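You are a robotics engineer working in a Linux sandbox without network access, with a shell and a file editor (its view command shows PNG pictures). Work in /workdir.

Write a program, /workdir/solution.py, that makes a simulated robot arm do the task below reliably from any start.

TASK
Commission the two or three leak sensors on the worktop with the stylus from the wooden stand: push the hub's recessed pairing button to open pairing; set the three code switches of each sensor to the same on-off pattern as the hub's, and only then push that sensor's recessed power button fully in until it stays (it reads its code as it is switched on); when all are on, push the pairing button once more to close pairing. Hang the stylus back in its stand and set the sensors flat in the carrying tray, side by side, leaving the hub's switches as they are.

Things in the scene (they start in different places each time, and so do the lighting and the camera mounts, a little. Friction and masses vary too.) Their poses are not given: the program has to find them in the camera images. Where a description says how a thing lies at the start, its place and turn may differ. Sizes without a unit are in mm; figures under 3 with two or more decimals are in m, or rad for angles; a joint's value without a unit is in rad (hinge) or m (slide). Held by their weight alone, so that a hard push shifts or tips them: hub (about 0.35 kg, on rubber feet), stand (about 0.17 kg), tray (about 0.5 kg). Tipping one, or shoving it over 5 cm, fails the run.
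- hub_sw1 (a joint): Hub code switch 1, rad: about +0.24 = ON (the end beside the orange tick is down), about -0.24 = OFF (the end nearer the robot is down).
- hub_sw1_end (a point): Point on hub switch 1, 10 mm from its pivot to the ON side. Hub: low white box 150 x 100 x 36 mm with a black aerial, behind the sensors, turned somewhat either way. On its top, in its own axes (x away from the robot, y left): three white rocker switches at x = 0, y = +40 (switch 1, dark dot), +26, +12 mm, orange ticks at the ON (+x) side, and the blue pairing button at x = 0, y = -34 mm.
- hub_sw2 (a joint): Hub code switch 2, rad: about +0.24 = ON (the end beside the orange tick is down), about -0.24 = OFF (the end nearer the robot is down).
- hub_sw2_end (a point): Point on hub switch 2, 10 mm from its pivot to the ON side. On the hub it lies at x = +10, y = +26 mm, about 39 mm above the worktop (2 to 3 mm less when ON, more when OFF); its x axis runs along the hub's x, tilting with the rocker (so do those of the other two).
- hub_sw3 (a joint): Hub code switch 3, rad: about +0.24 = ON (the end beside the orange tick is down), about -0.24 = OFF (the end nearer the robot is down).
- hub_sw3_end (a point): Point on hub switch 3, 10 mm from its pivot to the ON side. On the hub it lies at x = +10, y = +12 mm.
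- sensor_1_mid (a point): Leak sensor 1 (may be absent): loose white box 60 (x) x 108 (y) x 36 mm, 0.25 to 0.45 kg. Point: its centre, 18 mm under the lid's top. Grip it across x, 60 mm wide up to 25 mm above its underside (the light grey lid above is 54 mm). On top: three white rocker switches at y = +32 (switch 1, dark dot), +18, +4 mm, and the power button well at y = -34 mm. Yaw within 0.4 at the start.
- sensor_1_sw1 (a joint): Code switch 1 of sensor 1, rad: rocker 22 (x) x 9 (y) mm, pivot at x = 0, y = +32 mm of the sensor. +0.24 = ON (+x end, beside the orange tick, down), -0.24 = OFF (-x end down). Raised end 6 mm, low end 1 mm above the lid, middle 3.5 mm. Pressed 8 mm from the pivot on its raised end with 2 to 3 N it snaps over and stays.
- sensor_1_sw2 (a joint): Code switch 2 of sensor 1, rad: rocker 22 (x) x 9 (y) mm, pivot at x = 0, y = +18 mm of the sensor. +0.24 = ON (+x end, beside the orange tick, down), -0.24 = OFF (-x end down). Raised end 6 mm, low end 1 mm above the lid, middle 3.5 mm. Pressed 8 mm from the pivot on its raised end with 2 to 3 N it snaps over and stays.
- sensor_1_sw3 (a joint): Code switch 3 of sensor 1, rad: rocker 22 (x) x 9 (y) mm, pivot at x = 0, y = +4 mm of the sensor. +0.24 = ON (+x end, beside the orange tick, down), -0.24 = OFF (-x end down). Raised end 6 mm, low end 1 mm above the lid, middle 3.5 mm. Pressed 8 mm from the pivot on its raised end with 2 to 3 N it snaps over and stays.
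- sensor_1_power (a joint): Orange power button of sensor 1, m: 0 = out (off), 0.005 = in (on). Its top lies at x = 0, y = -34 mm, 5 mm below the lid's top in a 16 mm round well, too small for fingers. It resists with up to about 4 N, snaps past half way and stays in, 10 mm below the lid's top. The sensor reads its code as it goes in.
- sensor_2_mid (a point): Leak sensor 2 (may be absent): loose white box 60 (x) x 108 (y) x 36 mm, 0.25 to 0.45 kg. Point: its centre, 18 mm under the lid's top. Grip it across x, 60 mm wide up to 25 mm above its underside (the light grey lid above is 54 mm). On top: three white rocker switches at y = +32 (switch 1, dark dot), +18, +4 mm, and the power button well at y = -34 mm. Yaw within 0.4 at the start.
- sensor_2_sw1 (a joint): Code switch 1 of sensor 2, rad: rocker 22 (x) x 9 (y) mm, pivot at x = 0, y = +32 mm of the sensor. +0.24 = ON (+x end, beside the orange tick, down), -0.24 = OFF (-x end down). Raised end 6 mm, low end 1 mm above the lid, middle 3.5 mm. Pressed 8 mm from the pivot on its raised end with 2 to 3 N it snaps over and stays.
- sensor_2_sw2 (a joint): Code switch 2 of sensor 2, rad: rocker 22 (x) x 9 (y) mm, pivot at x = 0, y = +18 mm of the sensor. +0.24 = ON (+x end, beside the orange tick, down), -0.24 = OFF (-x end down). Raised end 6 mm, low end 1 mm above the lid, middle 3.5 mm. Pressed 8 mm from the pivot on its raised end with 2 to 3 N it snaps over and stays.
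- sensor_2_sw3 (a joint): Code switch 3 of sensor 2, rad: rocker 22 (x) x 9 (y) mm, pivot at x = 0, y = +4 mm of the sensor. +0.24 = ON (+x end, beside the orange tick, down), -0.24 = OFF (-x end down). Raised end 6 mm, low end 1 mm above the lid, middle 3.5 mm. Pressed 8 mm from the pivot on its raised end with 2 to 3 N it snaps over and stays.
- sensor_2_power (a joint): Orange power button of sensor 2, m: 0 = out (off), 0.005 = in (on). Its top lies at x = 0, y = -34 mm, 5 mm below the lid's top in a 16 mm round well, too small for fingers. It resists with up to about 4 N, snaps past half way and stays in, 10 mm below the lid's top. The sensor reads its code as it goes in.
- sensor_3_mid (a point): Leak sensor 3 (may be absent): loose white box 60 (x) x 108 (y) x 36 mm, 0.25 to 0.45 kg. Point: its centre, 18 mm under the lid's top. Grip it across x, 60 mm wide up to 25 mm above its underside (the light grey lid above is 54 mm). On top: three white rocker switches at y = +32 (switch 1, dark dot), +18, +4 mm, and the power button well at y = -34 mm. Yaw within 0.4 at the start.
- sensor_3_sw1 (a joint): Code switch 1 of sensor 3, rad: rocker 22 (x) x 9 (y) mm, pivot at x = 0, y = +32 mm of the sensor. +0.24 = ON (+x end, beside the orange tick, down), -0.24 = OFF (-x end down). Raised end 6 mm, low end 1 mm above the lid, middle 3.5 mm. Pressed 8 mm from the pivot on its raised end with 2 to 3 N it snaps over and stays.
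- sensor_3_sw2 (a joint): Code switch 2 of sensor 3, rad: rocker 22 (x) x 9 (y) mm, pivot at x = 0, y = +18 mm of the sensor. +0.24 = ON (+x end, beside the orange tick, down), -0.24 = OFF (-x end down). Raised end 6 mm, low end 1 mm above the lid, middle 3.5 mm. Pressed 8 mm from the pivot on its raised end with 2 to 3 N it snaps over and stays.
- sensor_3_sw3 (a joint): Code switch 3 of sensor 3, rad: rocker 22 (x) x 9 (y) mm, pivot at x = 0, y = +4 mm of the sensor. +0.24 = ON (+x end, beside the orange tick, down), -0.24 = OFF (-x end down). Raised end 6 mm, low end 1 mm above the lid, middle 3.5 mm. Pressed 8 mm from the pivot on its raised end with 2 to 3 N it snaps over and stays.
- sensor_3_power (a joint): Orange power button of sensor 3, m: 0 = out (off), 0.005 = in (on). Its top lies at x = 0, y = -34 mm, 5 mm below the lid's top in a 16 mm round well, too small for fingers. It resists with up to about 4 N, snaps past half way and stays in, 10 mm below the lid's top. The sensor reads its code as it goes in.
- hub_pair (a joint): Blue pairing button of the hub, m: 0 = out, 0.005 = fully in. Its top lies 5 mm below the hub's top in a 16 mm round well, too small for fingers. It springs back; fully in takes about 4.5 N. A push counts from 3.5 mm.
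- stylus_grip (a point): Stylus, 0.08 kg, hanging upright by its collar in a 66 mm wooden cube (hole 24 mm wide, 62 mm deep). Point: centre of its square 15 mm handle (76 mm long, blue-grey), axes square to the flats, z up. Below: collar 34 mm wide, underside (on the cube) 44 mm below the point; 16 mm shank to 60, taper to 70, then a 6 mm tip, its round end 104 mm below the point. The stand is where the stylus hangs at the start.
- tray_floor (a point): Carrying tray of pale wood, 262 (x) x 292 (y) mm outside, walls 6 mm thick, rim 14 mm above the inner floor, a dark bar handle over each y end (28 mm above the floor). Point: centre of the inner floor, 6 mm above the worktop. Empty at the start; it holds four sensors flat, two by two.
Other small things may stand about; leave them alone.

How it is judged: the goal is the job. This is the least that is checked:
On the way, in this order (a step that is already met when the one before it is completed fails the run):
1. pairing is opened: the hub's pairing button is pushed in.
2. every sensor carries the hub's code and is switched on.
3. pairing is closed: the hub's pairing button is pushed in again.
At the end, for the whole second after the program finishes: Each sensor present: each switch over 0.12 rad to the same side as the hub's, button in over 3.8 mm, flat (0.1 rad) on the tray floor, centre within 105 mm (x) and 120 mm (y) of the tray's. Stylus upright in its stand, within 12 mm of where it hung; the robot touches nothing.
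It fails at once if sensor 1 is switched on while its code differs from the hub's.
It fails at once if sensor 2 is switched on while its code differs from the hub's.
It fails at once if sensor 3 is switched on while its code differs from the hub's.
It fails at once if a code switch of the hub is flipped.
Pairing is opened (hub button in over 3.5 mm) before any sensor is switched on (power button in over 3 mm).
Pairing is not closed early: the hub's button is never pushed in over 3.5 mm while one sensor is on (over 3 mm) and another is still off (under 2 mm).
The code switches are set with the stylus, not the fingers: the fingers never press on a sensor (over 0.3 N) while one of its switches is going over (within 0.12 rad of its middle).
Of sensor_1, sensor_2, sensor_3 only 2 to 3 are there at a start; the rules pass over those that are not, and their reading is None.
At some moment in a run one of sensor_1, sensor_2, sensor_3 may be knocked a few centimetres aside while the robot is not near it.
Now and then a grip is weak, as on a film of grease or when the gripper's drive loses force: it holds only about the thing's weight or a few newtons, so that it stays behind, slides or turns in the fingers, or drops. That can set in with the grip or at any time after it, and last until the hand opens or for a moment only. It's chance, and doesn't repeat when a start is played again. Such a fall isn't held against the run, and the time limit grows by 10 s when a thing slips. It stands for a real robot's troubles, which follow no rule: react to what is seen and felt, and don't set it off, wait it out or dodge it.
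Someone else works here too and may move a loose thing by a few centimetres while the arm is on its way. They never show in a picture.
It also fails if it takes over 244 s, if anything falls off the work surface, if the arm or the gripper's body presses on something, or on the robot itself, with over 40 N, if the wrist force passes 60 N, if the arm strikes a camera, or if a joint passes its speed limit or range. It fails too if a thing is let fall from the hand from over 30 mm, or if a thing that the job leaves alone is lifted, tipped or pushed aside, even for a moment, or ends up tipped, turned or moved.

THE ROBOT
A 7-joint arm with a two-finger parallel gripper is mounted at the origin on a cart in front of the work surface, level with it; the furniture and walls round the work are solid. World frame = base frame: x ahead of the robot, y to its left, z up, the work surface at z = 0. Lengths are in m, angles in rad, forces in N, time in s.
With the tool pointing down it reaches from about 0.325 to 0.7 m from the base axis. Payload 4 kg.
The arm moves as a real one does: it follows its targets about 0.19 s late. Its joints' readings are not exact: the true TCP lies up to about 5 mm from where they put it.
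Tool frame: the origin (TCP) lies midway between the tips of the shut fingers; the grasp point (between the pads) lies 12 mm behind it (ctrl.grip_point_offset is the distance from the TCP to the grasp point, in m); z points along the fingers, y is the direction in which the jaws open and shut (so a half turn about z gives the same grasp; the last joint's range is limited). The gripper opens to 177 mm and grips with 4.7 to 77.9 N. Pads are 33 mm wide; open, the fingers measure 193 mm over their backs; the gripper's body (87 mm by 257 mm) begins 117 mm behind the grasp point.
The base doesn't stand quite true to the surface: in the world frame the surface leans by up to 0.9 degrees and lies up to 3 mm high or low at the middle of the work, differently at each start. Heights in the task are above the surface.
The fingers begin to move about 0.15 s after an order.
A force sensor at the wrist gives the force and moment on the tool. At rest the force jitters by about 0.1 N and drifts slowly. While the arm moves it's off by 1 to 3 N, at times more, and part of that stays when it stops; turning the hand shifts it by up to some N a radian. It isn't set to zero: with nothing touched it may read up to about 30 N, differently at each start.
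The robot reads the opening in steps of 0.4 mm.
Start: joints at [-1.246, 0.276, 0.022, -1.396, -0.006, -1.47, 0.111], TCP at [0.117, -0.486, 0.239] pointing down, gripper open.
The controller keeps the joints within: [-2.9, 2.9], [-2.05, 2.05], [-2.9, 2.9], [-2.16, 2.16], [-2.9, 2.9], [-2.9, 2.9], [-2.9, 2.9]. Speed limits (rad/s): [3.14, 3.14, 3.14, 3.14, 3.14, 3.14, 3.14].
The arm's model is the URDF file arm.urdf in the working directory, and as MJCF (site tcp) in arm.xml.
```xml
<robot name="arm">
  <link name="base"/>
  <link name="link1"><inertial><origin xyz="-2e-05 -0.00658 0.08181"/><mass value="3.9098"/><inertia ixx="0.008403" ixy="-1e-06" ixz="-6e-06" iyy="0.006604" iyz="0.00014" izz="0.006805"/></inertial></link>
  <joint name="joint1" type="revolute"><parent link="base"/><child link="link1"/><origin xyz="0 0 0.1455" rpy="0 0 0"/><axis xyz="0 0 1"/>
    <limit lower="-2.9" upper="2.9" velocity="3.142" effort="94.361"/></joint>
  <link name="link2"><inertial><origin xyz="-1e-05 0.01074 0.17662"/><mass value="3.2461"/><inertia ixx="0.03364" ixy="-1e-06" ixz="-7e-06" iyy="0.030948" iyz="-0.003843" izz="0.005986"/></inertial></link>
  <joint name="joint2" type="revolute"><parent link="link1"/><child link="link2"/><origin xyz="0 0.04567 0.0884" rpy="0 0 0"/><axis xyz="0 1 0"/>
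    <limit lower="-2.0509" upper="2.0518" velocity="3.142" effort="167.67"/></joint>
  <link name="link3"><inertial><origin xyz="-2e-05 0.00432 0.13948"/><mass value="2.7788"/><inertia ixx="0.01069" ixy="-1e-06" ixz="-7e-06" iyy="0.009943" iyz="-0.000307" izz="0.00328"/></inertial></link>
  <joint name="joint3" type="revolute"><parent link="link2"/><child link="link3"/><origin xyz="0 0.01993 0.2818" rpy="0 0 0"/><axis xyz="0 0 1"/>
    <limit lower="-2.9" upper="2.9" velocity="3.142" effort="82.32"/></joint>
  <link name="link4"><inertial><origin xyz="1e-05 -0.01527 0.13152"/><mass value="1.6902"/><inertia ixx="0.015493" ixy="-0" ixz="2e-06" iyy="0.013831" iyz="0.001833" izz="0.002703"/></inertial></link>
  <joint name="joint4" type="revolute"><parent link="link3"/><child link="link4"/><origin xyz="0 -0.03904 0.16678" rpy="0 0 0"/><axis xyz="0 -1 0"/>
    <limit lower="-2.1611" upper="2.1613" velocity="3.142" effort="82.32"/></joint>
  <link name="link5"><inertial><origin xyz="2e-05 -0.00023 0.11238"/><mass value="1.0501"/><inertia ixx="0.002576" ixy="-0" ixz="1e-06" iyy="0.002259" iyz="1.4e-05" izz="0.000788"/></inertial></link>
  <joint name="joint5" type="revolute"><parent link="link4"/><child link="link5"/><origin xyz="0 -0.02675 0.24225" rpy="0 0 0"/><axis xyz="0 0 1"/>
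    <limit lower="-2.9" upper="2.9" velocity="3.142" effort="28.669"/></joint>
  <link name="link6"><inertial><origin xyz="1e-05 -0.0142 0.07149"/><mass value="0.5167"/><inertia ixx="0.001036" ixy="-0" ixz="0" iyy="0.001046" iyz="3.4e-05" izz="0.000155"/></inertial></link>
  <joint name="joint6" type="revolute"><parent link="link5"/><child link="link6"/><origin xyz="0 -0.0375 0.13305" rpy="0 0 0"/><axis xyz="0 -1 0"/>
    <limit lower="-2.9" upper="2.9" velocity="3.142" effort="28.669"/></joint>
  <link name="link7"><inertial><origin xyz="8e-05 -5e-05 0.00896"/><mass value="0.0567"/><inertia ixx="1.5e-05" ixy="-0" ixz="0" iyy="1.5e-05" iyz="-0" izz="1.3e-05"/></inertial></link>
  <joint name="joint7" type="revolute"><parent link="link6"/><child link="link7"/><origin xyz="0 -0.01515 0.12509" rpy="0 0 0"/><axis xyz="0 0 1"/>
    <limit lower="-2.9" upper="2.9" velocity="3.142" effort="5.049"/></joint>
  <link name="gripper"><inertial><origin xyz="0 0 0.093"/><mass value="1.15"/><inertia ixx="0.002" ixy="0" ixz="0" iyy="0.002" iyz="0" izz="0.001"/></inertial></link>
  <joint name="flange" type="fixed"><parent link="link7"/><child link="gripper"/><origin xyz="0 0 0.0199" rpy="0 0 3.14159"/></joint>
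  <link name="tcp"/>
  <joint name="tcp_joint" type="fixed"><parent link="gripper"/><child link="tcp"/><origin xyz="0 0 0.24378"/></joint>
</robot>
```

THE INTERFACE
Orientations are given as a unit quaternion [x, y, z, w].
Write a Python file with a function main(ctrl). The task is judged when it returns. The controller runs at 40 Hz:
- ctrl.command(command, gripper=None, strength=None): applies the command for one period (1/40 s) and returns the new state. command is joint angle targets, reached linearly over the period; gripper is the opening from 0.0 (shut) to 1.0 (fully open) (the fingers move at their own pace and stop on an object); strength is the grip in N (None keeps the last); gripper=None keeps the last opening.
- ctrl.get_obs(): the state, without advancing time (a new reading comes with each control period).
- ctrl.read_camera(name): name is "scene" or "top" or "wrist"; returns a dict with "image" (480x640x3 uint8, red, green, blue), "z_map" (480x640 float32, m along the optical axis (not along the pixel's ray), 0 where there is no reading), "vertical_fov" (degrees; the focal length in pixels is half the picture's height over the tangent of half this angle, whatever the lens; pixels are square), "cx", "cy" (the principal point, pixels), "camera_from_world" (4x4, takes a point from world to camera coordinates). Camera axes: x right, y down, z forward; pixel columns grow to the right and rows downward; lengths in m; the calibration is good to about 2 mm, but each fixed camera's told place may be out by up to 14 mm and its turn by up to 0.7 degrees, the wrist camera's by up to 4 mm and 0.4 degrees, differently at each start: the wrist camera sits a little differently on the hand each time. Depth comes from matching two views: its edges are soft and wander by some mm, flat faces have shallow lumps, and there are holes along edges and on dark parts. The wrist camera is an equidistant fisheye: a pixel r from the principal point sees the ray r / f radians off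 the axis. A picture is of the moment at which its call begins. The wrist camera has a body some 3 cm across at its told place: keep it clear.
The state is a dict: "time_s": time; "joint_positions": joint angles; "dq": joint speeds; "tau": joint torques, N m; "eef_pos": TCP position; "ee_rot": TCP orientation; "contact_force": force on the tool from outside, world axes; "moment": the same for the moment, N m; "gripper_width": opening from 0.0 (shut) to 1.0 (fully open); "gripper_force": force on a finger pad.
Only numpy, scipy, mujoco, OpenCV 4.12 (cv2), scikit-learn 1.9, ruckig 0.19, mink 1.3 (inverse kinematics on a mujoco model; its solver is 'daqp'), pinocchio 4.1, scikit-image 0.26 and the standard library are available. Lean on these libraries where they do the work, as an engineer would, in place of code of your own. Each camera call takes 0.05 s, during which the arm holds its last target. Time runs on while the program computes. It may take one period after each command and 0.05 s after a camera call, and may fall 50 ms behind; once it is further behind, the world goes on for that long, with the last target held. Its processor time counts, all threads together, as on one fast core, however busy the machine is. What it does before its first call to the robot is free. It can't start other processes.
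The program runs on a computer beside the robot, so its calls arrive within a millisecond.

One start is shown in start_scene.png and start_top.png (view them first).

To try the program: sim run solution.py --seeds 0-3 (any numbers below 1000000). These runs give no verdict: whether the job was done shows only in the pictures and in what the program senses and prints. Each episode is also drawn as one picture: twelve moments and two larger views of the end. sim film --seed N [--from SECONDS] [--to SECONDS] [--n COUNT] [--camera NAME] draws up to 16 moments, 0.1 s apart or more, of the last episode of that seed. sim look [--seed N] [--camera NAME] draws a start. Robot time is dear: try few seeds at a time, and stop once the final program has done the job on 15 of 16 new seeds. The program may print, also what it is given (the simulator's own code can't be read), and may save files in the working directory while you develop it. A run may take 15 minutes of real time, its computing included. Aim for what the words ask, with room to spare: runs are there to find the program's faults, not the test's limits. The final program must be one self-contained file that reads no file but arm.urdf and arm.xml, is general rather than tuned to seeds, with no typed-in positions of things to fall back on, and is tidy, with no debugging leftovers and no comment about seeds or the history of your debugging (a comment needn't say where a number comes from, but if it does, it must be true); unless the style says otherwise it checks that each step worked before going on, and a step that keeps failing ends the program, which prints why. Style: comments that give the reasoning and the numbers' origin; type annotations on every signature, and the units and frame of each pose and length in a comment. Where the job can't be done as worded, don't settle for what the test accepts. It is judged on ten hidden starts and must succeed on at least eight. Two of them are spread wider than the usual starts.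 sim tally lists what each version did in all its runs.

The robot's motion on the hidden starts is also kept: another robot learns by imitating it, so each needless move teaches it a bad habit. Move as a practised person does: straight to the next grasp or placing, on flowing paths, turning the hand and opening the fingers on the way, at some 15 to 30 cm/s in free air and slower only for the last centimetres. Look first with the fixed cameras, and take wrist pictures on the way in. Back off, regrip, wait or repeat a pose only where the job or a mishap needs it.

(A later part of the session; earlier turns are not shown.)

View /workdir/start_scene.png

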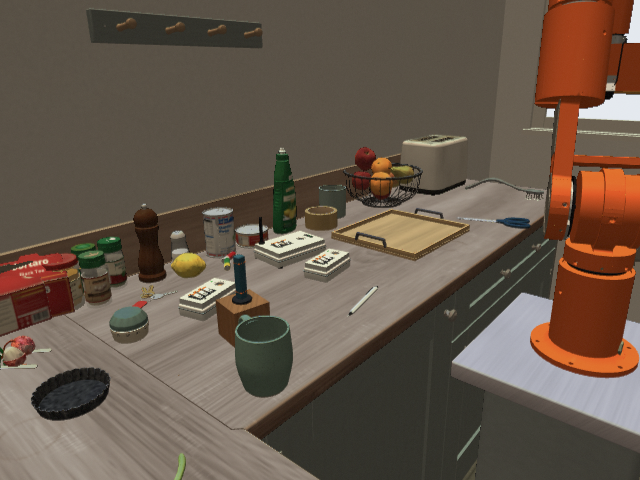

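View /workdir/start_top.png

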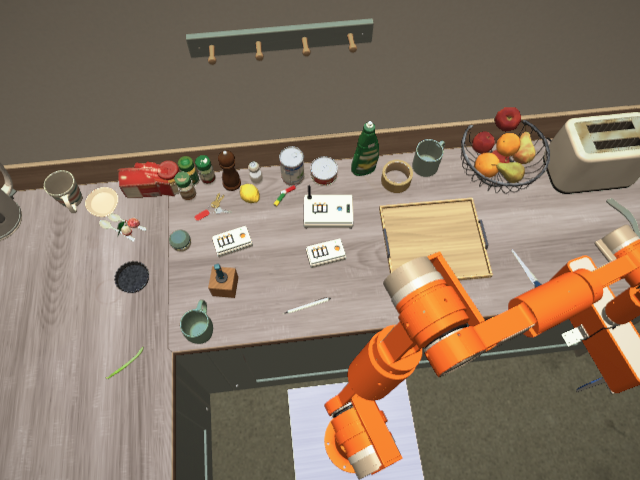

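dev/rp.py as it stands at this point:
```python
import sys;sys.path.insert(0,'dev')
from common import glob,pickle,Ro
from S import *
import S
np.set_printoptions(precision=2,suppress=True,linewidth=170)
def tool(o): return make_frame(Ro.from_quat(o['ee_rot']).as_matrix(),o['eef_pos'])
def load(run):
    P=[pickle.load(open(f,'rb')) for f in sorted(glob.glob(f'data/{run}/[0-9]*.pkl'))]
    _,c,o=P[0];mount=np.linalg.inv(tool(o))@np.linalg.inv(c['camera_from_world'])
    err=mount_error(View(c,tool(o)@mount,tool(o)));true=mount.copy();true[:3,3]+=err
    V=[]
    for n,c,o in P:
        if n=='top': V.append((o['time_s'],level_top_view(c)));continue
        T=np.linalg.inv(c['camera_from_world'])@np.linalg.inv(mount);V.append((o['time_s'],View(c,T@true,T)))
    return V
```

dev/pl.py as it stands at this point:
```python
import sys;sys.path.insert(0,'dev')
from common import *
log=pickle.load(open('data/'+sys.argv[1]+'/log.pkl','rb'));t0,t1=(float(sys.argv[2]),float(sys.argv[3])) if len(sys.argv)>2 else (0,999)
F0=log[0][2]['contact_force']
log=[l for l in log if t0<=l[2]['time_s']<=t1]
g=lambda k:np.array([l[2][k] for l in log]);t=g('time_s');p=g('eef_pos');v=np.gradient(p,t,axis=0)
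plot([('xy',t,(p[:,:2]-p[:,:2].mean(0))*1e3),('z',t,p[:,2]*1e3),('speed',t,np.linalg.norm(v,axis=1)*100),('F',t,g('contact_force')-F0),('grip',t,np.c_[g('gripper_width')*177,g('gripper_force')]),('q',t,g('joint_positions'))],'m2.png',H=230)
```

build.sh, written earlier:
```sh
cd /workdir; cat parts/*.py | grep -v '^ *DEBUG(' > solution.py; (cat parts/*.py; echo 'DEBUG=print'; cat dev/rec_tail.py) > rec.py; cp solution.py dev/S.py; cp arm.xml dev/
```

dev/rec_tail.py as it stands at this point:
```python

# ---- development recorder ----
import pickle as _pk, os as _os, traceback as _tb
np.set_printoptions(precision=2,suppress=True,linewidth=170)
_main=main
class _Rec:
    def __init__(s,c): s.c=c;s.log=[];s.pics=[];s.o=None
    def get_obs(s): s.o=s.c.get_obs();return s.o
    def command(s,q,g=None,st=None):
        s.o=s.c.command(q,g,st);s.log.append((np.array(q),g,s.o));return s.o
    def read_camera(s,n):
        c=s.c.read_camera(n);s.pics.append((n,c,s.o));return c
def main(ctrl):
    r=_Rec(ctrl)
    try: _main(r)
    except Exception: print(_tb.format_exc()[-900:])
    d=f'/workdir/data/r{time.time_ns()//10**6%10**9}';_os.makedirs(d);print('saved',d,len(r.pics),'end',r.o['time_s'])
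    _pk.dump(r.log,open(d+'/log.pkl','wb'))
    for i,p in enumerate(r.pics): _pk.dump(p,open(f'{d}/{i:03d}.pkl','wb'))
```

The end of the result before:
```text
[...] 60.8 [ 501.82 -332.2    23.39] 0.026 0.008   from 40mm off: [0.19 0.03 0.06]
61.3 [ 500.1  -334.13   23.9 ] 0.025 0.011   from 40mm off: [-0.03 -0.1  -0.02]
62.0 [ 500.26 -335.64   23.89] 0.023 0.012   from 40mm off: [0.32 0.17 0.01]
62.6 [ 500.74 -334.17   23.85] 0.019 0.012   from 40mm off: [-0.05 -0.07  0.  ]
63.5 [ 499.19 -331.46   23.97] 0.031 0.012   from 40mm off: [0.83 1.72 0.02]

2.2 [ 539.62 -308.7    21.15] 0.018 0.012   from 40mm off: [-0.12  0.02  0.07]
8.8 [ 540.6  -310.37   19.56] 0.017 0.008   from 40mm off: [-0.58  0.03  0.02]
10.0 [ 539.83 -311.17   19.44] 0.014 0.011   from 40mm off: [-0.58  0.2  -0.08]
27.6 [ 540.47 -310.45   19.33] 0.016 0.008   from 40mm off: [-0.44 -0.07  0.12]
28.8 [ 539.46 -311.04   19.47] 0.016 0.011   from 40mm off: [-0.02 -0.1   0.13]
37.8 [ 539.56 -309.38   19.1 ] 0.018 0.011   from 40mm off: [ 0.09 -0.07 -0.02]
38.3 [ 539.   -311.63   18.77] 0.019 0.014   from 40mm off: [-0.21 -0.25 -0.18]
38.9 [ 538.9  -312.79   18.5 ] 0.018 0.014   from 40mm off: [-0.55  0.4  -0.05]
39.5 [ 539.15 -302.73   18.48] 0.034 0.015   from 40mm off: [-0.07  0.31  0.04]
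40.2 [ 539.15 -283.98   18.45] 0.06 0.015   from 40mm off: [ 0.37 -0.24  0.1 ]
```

```bash
cd /workdir; cat > dev/t7.py <<'E'
import sys;sys.path.insert(0,'dev')
from rp import *
V=load('r225913870');fr=make_frame(turned(.018),np.array([.539,-.311,.019]));ims=[]
for t,v in V[-4:]:
    c=v.cloud(fr);col=v.image.astype(float);m=(abs(c[...,2]+.002)<.005)&(col[...,0]>1.4*col[...,2])&(col[...,1]>1.15*col[...,2])
    im=v.image[...,::-1].copy();im[m]=(255,0,0);ims.append(im[:380])
cv2.imwrite('m.png',np.vstack([np.hstack(ims[:2]),np.hstack(ims[2:])]))
E
python dev/t7.py
```

View /workdir/m.png

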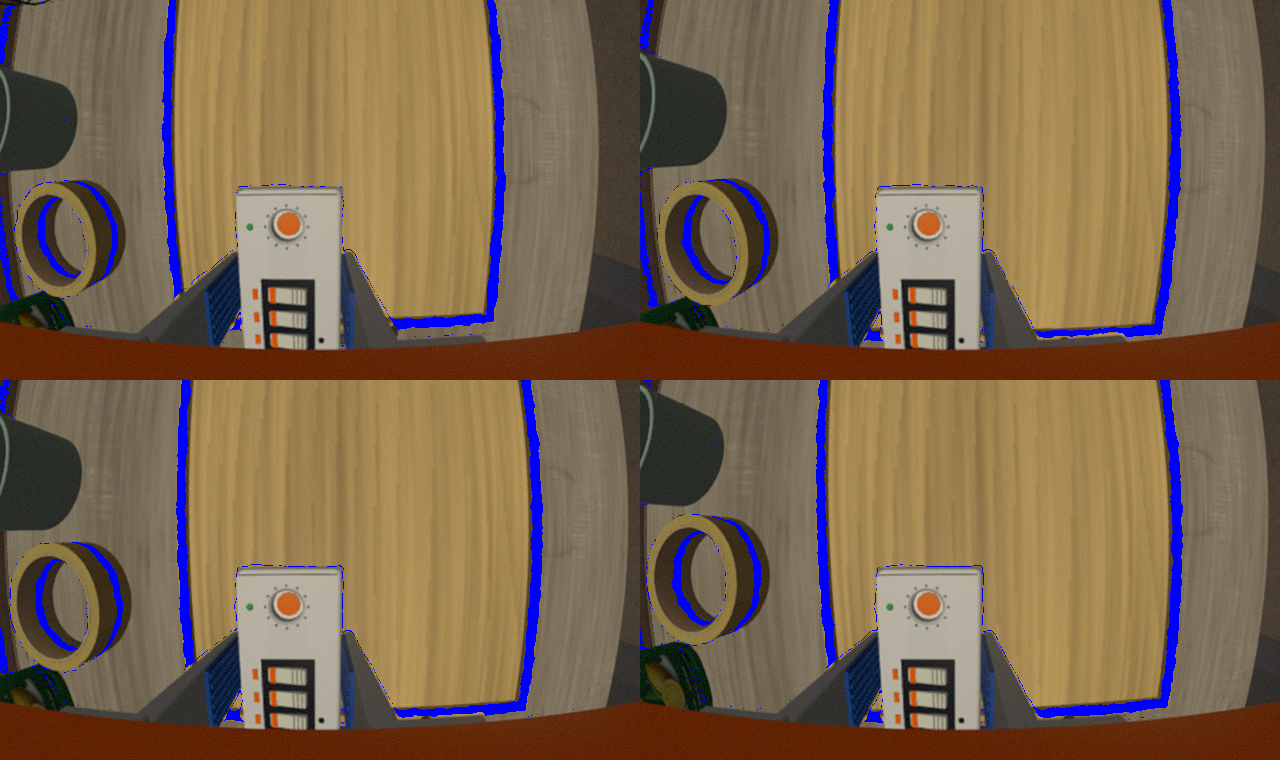

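```bash
cd /workdir; sh build.sh; sim run rec.py --seeds 0,1,4
```

```text
seed 0: stopped at 0.10 s: the program stopped with an error, or used up its computing time (0.1 s)
  peaks (forces smoothed over 0.04 s; joint_speed as a share of its limit): {'wrist_N': 0.02, 'joint_speed': 0.0}
  printed:
    Traceback (most recent call last):
      File "/workdir/rec.py", line 1639, in main
        d=f'/workdir/data/r{time.time_ns()//10**6%10**9}';_os.makedirs(d);print('saved',d,len(r.pics),'end',r.o['time_s'])
                            ^^^^
    NameError: name 'time' is not defined. Did you forget to import 'time'?
    Traceback (most recent call last):
      File "/workdir/rec.py", line 1637, in main
        try: _main(r)
             ~~~~~^^^
      File "/workdir/rec.py", line 1619, in main
        Job(ctrl).run()
        ~~~^^^^^^
      File "/workdir/rec.py", line 1268, in __init__
        self.grasp_point = np.array([0.0, 0.0, -ctrl.grip_point_offset])  # m, tool frame
                                                ^^^^^^^^^^^^^^^^^^^^^^
    AttributeError: '_Rec' object has no attribute 'grip_point_offset'
seed 1: stopped at 0.10 s: the program stopped with an error, or used up its computing time (0.1 s)
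  peaks (forces smoothed over 0.04 s; joint_speed as a share of its limit): {'wrist_N': 0.25, 'joint_speed': 0.0}
  printed:
    Traceback (most recent call last):
      File "/workdir/rec.py", line 1639, in main
        d=f'/workdir/data/r{time.time_ns()//10**6%10**9}';_os.makedirs(d);print('saved',d,len(r.pics),'end',r.o['time_s'])
                            ^^^^
    NameError: name 'time' is not defined. Did you forget to import 'time'?
    Traceback (most recent call last):
      File "/workdir/rec.py", line 1637, in main
        try: _main(r)
             ~~~~~^^^
      File "/workdir/rec.py", line 1619, in main
        Job(ctrl).run()
        ~~~^^^^^^
      File "/workdir/rec.py", line 1268, in __init__
        self.grasp_point = np.array([0.0, 0.0, -ctrl.grip_point_offset])  # m, tool frame
                                                ^^^^^^^^^^^^^^^^^^^^^^
    AttributeError: '_Rec' object has no attribute 'grip_point_offset'
seed 4: stopped at 0.10 s: the program stopped with an error, or used up its computing time (0.1 s)
  peaks (forces smoothed over 0.04 s; joint_speed as a share of its limit): {'wrist_N': 0.1, 'joint_speed': 0.0}
  printed:
    Traceback (most recent call last):
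      File "/workdir/rec.py", line 1639, in main
        d=f'/workdir/data/r{time.time_ns()//10**6%10**9}';_os.makedirs(d);print('saved',d,len(r.pics),'end',r.o['time_s'])
                            ^^^^
    NameError: name 'time' is not defined. Did you forget to import 'time'?
    Traceback (most recent call last):
      File "/workdir/rec.py", line 1637, in main
        try: _main(r)
             ~~~~~^^^
      File "/workdir/rec.py", line 1619, in main
        Job(ctrl).run()
        ~~~^^^^^^
      File "/workdir/rec.py", line 1268, in __init__
        self.grasp_point = np.array([0.0, 0.0, -ctrl.grip_point_offset])  # m, tool frame
                                                ^^^^^^^^^^^^^^^^^^^^^^
    AttributeError: '_Rec' object has no attribute 'grip_point_offset'
3 run
```

```bash
cd /workdir; sed -i 's/^import pickle as _pk/import time, pickle as _pk/; s/s.pics=\[\];s.o=None/s.pics=[];s.o=None;s.grip_point_offset=c.grip_point_offset/' dev/rec_tail.py; sh build.sh; wc -l parts/*; sim run rec.py --seeds 0,1,4
```

```text
  107 parts/a_head.py
  112 parts/b_view.py
  294 parts/c_things.py
   86 parts/d_stylus.py
  208 parts/e_arm.py
  155 parts/f_scene.py
  276 parts/g_hand.py
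  383 parts/h_job.py
 1621 total
seed 0: ran (67.47 s, 0.47 s of it while the program computed)
  peaks (forces smoothed over 0.04 s; joint_speed as a share of its limit): {'wrist_N': 17.34, 'joint_speed': 0.29}; upsets: ['sensor_1 knocked at 45.3 s']
  printed:
        stand t=4.7 left=0.37 [-4.55  9.14  8.66  2.43  0.    0.  ]
        stand t=4.9 left=0.12 [-1.52 -3.97 -0.56  0.86  0.    0.  ]
      t=10.6 press hub [  0. -34.] short -2.4
      t=13.8 press sensor [-7.5 32. ] short -0.7
        sensor t=14.6 left=0.11 [-8.25 13.59 11.87  0.    0.    0.  ]
        sensor t=15.1 left=0.35 [  8.16 -13.44 -12.19   0.     0.     0.  ]
      t=16.3 press sensor [ 7.5 18. ] short -1.7
      t=18.0 press sensor [7.5 4. ] short -1.7
        sensor t=18.5 left=0.34 [-3.79 -1.44 -0.11 -0.    0.    0.  ]
      t=19.9 press sensor [  0. -34.] short -1.7
      t=22.0 press sensor [ 7.5 18. ] short -2.0
        sensor t=22.5 left=0.31 [-5.11 -1.17 -0.68  0.    0.    0.  ]
      t=23.7 press sensor [7.5 4. ] short -1.7
        sensor t=24.2 left=0.34 [-5.22 -0.85 -0.28  0.    0.    0.  ]
        sensor t=24.4 left=0.11 [ 7.38 65.36 12.34  0.    0.    0.  ]
        sensor t=25.0 left=0.35 [ -7.36 -65.79 -11.89   0.     0.     0.  ]
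      t=26.9 press sensor [  0. -34.] short -1.6
      t=28.7 press sensor [-7.5 32. ] short -0.4
      t=30.4 press sensor [ 7.5 18. ] short -1.2
        sensor t=31.1 left=0.12 [23.37 60.45 12.06  0.    0.    0.  ]
        sensor t=31.8 left=0.33 [-25.32 -61.12 -11.84   0.     0.     0.  ]
      t=33.7 press sensor [  0. -34.] short -1.7
      t=36.5 press hub [  0. -34.] short -2.4
        tray t=45.7 left=1.29 [10.89  8.56  0.78  3.46  0.    0.  ]
        tray t=46.2 left=0.82 [ 0.4  -4.22 -0.73 -0.14  0.   -0.  ]
      t=47.7 placed 0.7
        sensor t=50.9 left=0.12 [-0.91 -0.48 -1.63 13.97  0.    0.  ]
      t=56.2 placed 1.4
        sensor t=59.4 left=0.12 [ -5.42   2.02  -0.86 -24.81   0.     0.  ]
      t=64.8 placed 0.6
    Done: 3 sensors carry the code [0 1 1] and lie in the tray.
    saved /workdir/data/r227037432 116 end 66.0417
seed 1: ran (48.17 s, 0.52 s of it while the program computed)
  peaks (forces smoothed over 0.04 s; joint_speed as a share of its limit): {'wrist_N': 15.53, 'joint_speed': 0.29}; upsets: ['sensor_2 knocked at 39.9 s']
  printed:
        stand t=4.3 left=0.77 [ 14.19 -12.16   0.89   0.69   0.     0.  ]
        stand t=4.7 left=0.37 [ 0.84 -0.86  0.04  3.93  0.    0.  ]
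      t=10.1 press hub [  0. -34.] short -1.5
      t=13.1 press sensor [ 7.5 32. ] short -1.2
        sensor t=13.7 left=0.31 [-4.74 -1.31 -0.04  0.    0.    0.  ]
      t=14.7 press sensor [ 7.5 18. ] short -1.2
      t=16.7 press sensor [  0. -34.] short -1.2
      t=18.9 press sensor [ 7.5 18. ] short -1.4
        sensor t=19.6 left=0.11 [-0.28 28.42 11.7   0.    0.    0.  ]
        sensor t=20.1 left=0.35 [  0.06 -29.07 -11.97   0.     0.     0.  ]
      t=21.4 press sensor [7.5 4. ] short -1.1
        sensor t=22.1 left=0.11 [16.31 63.38 12.13  0.    0.    0.  ]
        sensor t=22.7 left=0.40 [-16.67 -64.09 -11.84   0.     0.     0.  ]
      t=24.6 press sensor [  0. -34.] short -1.0
      t=27.3 press hub [  0. -34.] short -1.3
      t=38.1 placed 0.0
        tray t=44.1 left=0.80 [ 0.98  5.48  0.56  1.85 -0.   -0.  ]
      t=45.5 placed 0.9
    Done: 2 sensors carry the code [1 1 1] and lie in the tray.
    saved /workdir/data/r226977050 82 end 46.7167
seed 4: ran (73.13 s, 0.55 s of it while the program computed)
  peaks (forces smoothed over 0.04 s; joint_speed as a share of its limit): {'wrist_N': 16.11, 'joint_speed': 0.28}
  printed:
        stand t=4.4 left=0.73 [ 6.24  0.83  4.55  4.69  0.   -0.  ]
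      t=9.8 press hub [  0. -34.] short -1.5
      t=12.4 press sensor [ 7.5 32. ] short -1.2
        sensor t=13.1 left=0.11 [-11.42  10.69  11.67   0.     0.     0.  ]
        sensor t=13.6 left=0.35 [ 11.51 -11.07 -11.94   0.     0.     0.  ]
      t=14.8 press sensor [ 7.5 18. ] short -0.9
        sensor t=15.5 left=0.11 [-16.27  23.72  12.03   0.     0.     0.  ]
        sensor t=16.0 left=0.35 [ 15.94 -24.24 -11.91   0.     0.     0.  ]
      t=17.3 press sensor [7.5 4. ] short -0.9
        sensor t=18.0 left=0.11 [-21.31  62.01  12.32   0.     0.     0.  ]
        sensor t=18.7 left=0.33 [ 21.08 -62.61 -11.98   0.     0.     0.  ]
      t=20.6 press sensor [  0. -34.] short -1.3
      t=22.7 press sensor [ 7.5 18. ] short -0.9
        sensor t=23.4 left=0.11 [-3.9  28.82 12.29  0.    0.    0.  ]
        sensor t=23.9 left=0.35 [  3.62 -28.79 -11.95   0.     0.     0.  ]
      t=25.2 press sensor [7.5 4. ] short -1.0
        sensor t=25.9 left=0.11 [ 8.25 65.36 12.31  0.    0.    0.  ]
        sensor t=26.5 left=0.35 [ -8.67 -65.48 -11.87   0.     0.     0.  ]
      t=28.4 press sensor [  0. -34.] short -1.1
      t=31.0 press sensor [ 7.5 32. ] short -0.8
        sensor t=31.7 left=0.11 [-4.11 15.46 12.4   0.    0.    0.  ]
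        sensor t=32.2 left=0.38 [  3.48 -15.59 -12.06   0.     0.     0.  ]
      t=33.3 press sensor [ 7.5 18. ] short -0.9
        sensor t=34.1 left=0.11 [16.77 63.45 12.36  0.    0.    0.  ]
        sensor t=34.7 left=0.38 [-17.51 -63.81 -11.79   0.     0.     0.  ]
      t=36.5 press sensor [  0. -34.] short -1.1
      t=39.2 press hub [  0. -34.] short -1.8
      t=49.6 placed 0.0
    54.8 s, putting a sensor in the tray: it has slipped out of the fingers
        tray t=61.0 left=0.12 [-0.1  -3.34  0.07 -2.3   0.   -0.  ]
        tray t=61.1 left=0.11 [-0.64  5.57 -0.    1.32 -0.    0.  ]
      t=62.1 placed 0.3
        tray t=69.3 left=0.12 [-3.09 -1.74  1.24  1.48  0.    0.  ]
        tray t=69.5 left=0.11 [-0.69  4.27  0.01 -0.   -0.    0.  ]
      t=70.4 placed 0.6
    Done: 3 sensors carry the code [1 1 1] and lie in the tray.
    saved /workdir/data/r227066765 127 end 71.6583
seed 0 drawn, picture: /workdir/pics/film_26_0.png
seed 1 drawn, picture: /workdir/pics/film_26_1.png
seed 4 drawn, picture: /workdir/pics/film_26_4.png
3 run
```

```bash
cd /workdir; cat > dev/t8.py <<'E'
import sys;sys.path.insert(0,'dev')
from rp import *
V=load(sys.argv[1]);sc=Scene(V[1][1]);ims=[]
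for t,v in V[2:]:
    if t>float(sys.argv[3]): break
    if not v.wrist: continue
    for x in sc.sensors:
        ok=sc.see(v,x)
        if t>float(sys.argv[2]) and np.linalg.norm(x.place[:2]-v.tool[:2,3])<.05:
            h=find_hold(v);tip=into(x.frame,out_of(v.tool,h.tip))*1e3-(0,0,3);print(f'{t:.2f}',ok,tip,read_rockers(v,x)*1e3)
            c,h=v.flatten(shifted(x.frame,0,.018,.0035),np.array([20,35]),.001)
            hv=cv2.applyColorMap(np.uint8(np.nan_to_num((h+.005)/.015).clip(0,1)*255),cv2.COLORMAP_TURBO);hv[h>.006]=255;hv[np.isnan(h)]=0
            im=cv2.resize(np.vstack([np.uint8(c[...,::-1].clip(0,255)),hv]),None,fx=4.4,fy=4.4,interpolation=0);cv2.putText(im,f'{t:.2f}',(0,15),0,.5,(0,0,255));ims.append(im)
ims=ims[:12]
cv2.imwrite('m.png',np.vstack([np.hstack(ims[:6]),np.hstack(ims[6:12])]))
E
python dev/t8.py r227066765 12 24; python dev/pl.py r227066765 50 64
```

View /workdir/m.png

View /workdir/m2.png

```text
12.36 True [ 8.6  31.68  0.94] [ 0.   -2.87 -2.86]
12.83 True [ 5.06 30.67 10.51] [ 0.   -2.84 -3.07]
13.08 True [ 7.36 21.94 25.32] [ 0.   -3.03 -2.71]
13.48 True [ 6.62 17.88 16.44] [ 0.    0.   -2.73]
13.88 True [ 1.84 32.78 30.21] [ 3.21 -2.37 -2.7 ]
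14.78 True [ 8.64 17.23  0.83] [ 0.    0.   -2.56]
15.26 True [ 5.14 17.64 10.02] [ 0.   0.  -3.5]
15.51 True [ 8.03  5.84 24.93] [ 0.    0.   -2.34]
15.91 True [ 7.21  2.74 16.1 ] [0. 0. 0.]
16.38 True [ 2.67 24.57 25.71] [ 0.    3.17 -3.21]
17.28 True [8.59 4.08 0.65] [0. 0. 0.]
17.73 True [5.05 3.74 7.45] [0. 0. 0.]
18.01 True [  4.41 -17.21  25.72] [0. 0. 0.]
18.56 True [  0.32 -33.57  29.15] [0. 0. 0.]
19.01 True [-0.8  28.48 34.27] [3.04 3.5  3.5 ]
19.31 True [  2.16 -10.4   29.52] [0. 0. 0.]
20.58 True [  0.95 -33.27 -11.07] [0. 0. 0.]
21.13 True [ -2.39 -31.39   9.05] [0. 0. 0.]
21.66 True [32.19 22.17 29.33] [ 2.66 -3.29 -3.5 ]
22.66 True [ 8.29 18.97  0.71] [ 0.    0.   -2.61]
23.13 True [ 5.79 15.21 11.15] [ 0.    0.   -3.06]
23.38 True [ 8.81  7.08 26.74] [ 0.   0.  -3.5]
23.78 True [ 6.63  3.07 15.05] [0. 0. 0.]
```

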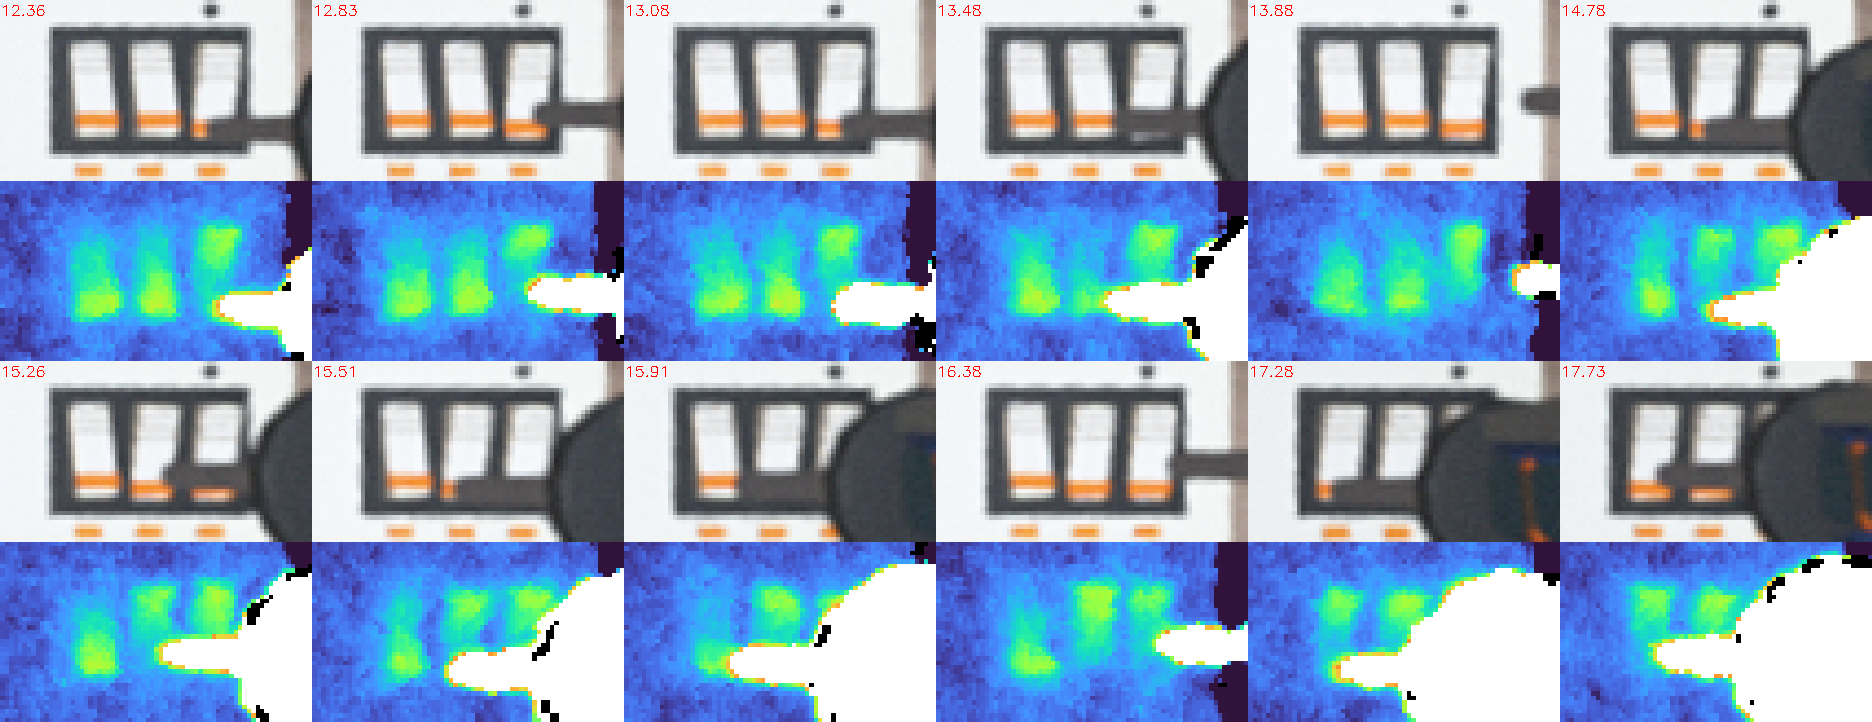

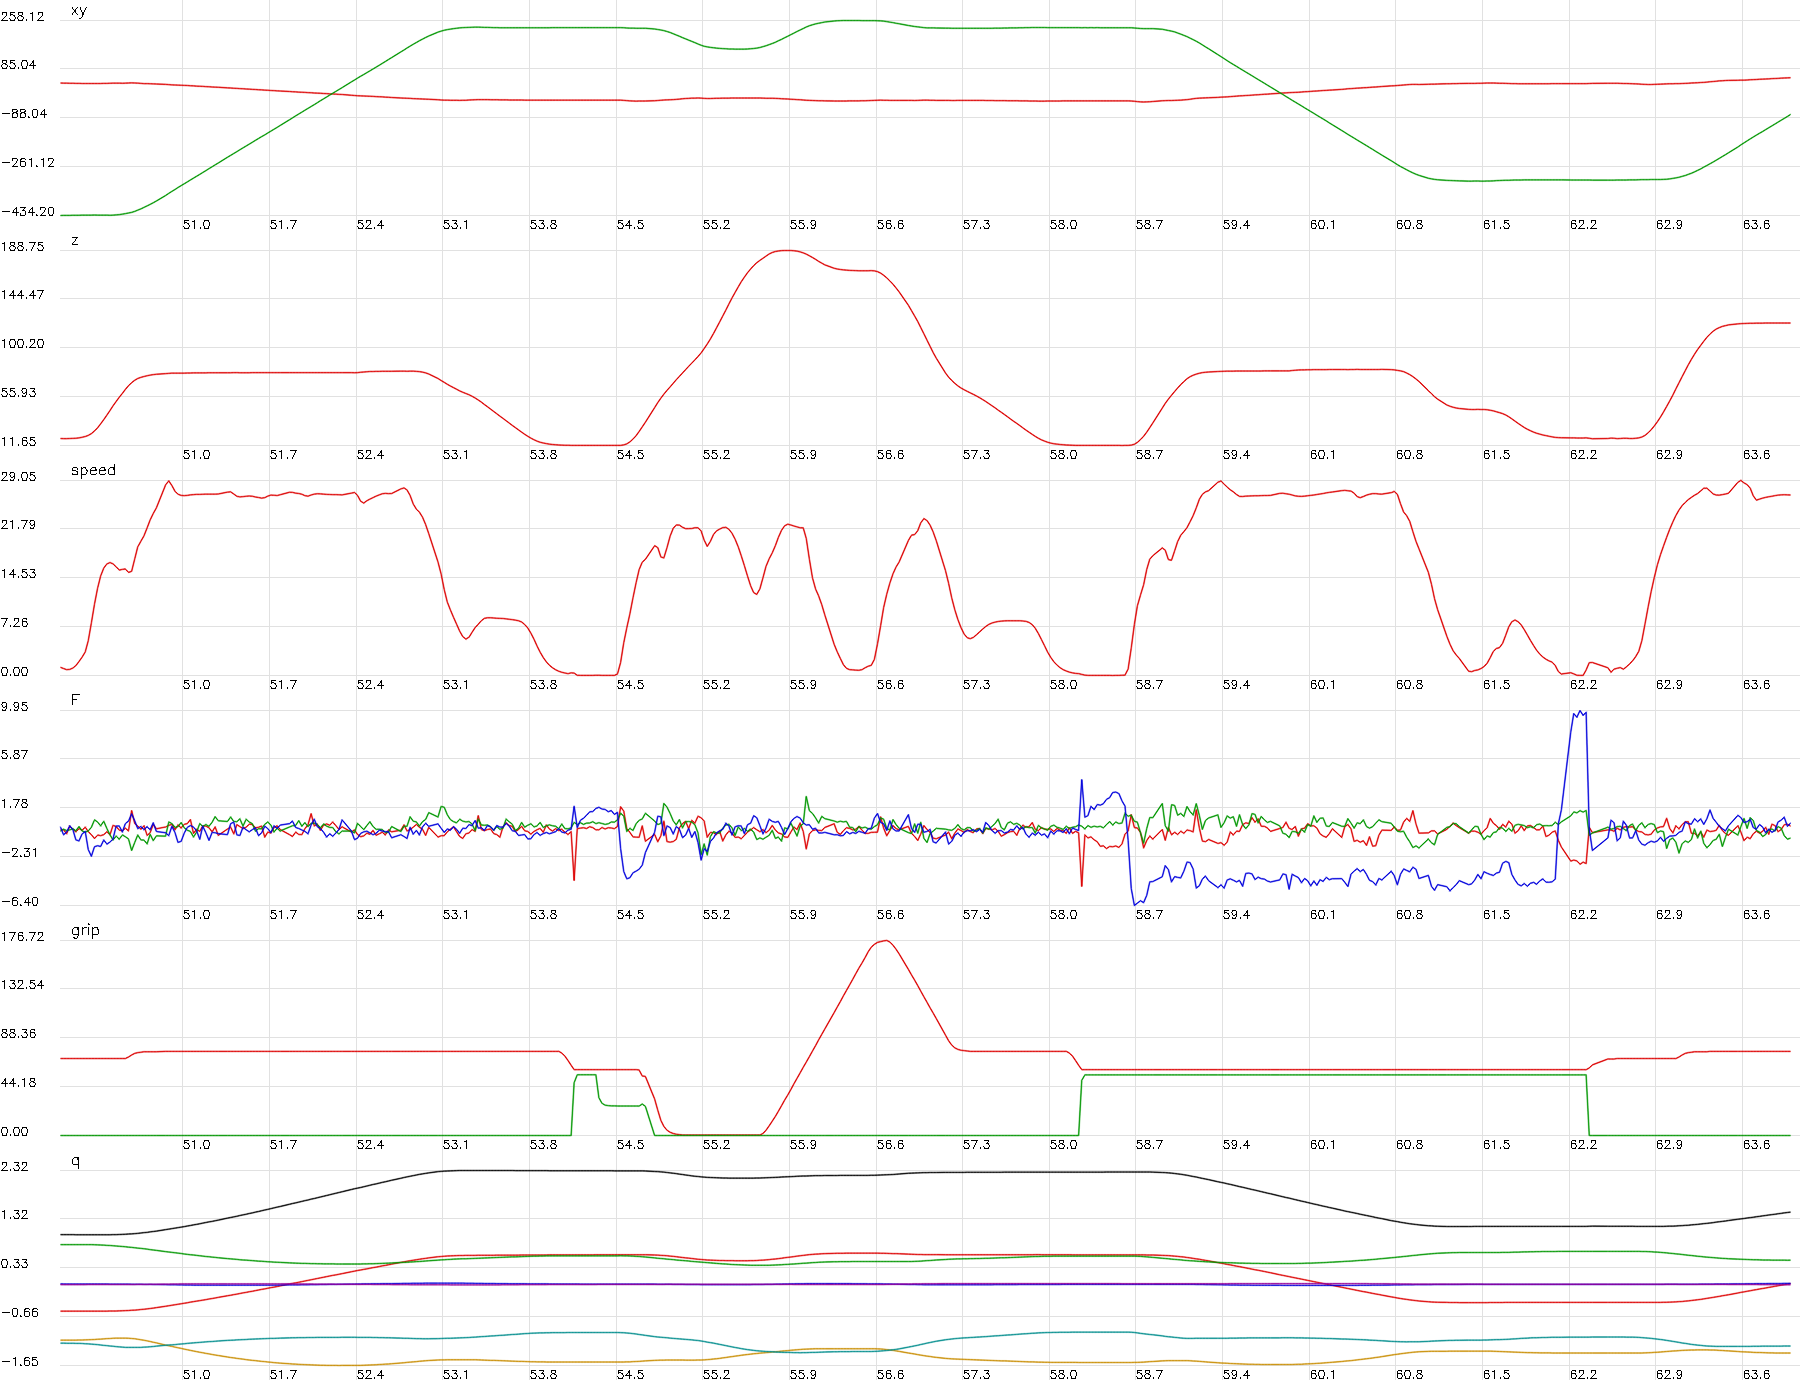

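```bash
cd /workdir; cat > dev/t9.py <<'E'
import sys;sys.path.insert(0,'dev')
from rp import *
import warnings;warnings.simplefilter('ignore')
R=[]
for run in ('r227066765','r226977050','r227037432','r225945591','r224930697'):
    V=load(run);sc=Scene(V[1][1])
    for t,v in V[2:]:
        if not v.wrist or t>40: continue
        for x in [sc.hub,*sc.sensors]:
            c,r=v.project(x.frame,np.zeros((1,3)))[0]
            if not(0<c<640 and 0<r<370) or not sc.see(v,x): continue
            rd=read_rockers(v,x);_,h=v.flatten(shifted(x.frame,0,x.kind.panel_y,.0035),np.array([23,26]),.001)
            h[cv2.dilate(np.uint8(h>.006),np.ones((7,7),np.uint8))>0]=np.nan
            d=np.linalg.norm(v.camera[:3,3]-x.place)
            for k in range(3):
                if abs(rd[k])<.0012: continue
                m=26+14*(1-k)
                for s,rows,ref in ((1,np.s_[14:20],np.s_[2:9]),(-1,np.s_[27:33],np.s_[38:45])):
                    a=np.nanmedian(h[rows,m-3:m+4]);b=np.nanmedian(h[ref,m-7:m+8])
                    R.append((s*np.sign(rd[k]),a*1e3,(a-b)*1e3,d,abs(rd[k])*1e3))
R=np.array(R);R=R[np.isfinite(R).all(1)]
for nm,m in (('near',R[:,3]<.34),('far',R[:,3]>=.34)):
    for s in (1,-1):
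        q=R[m&(R[:,0]==s)];print(nm,s,len(q),'abs',q[:,1].mean().round(2),q[:,1].std().round(2),np.percentile(q[:,1],[0,1,99,100]),'local',q[:,2].mean().round(2),q[:,2].std().round(2),np.percentile(q[:,2],[0,1,99,100]),'diff',q[:,4].mean().round(2),q[:,4].std().round(2))
E
python dev/t9.py
```

```text
near 1 679 abs 1.72 0.4 [0.5  0.72 2.62 2.89] local 4.79 0.41 [3.53 3.86 5.73 5.96] diff 2.88 0.43
near -1 672 abs -1.18 0.45 [-2.75 -2.2  -0.21  0.04] local 1.79 0.48 [-0.87  0.69  2.86  3.24] diff 2.89 0.42
far 1 601 abs 1.52 0.44 [0.06 0.49 2.59 3.05] local 4.55 0.49 [3.08 3.44 5.68 5.93] diff 2.76 0.51
far -1 605 abs -1.27 0.51 [-2.8  -2.46  0.01  0.37] local 1.66 0.51 [-0.36  0.34  2.73  2.95] diff 2.76 0.51
```

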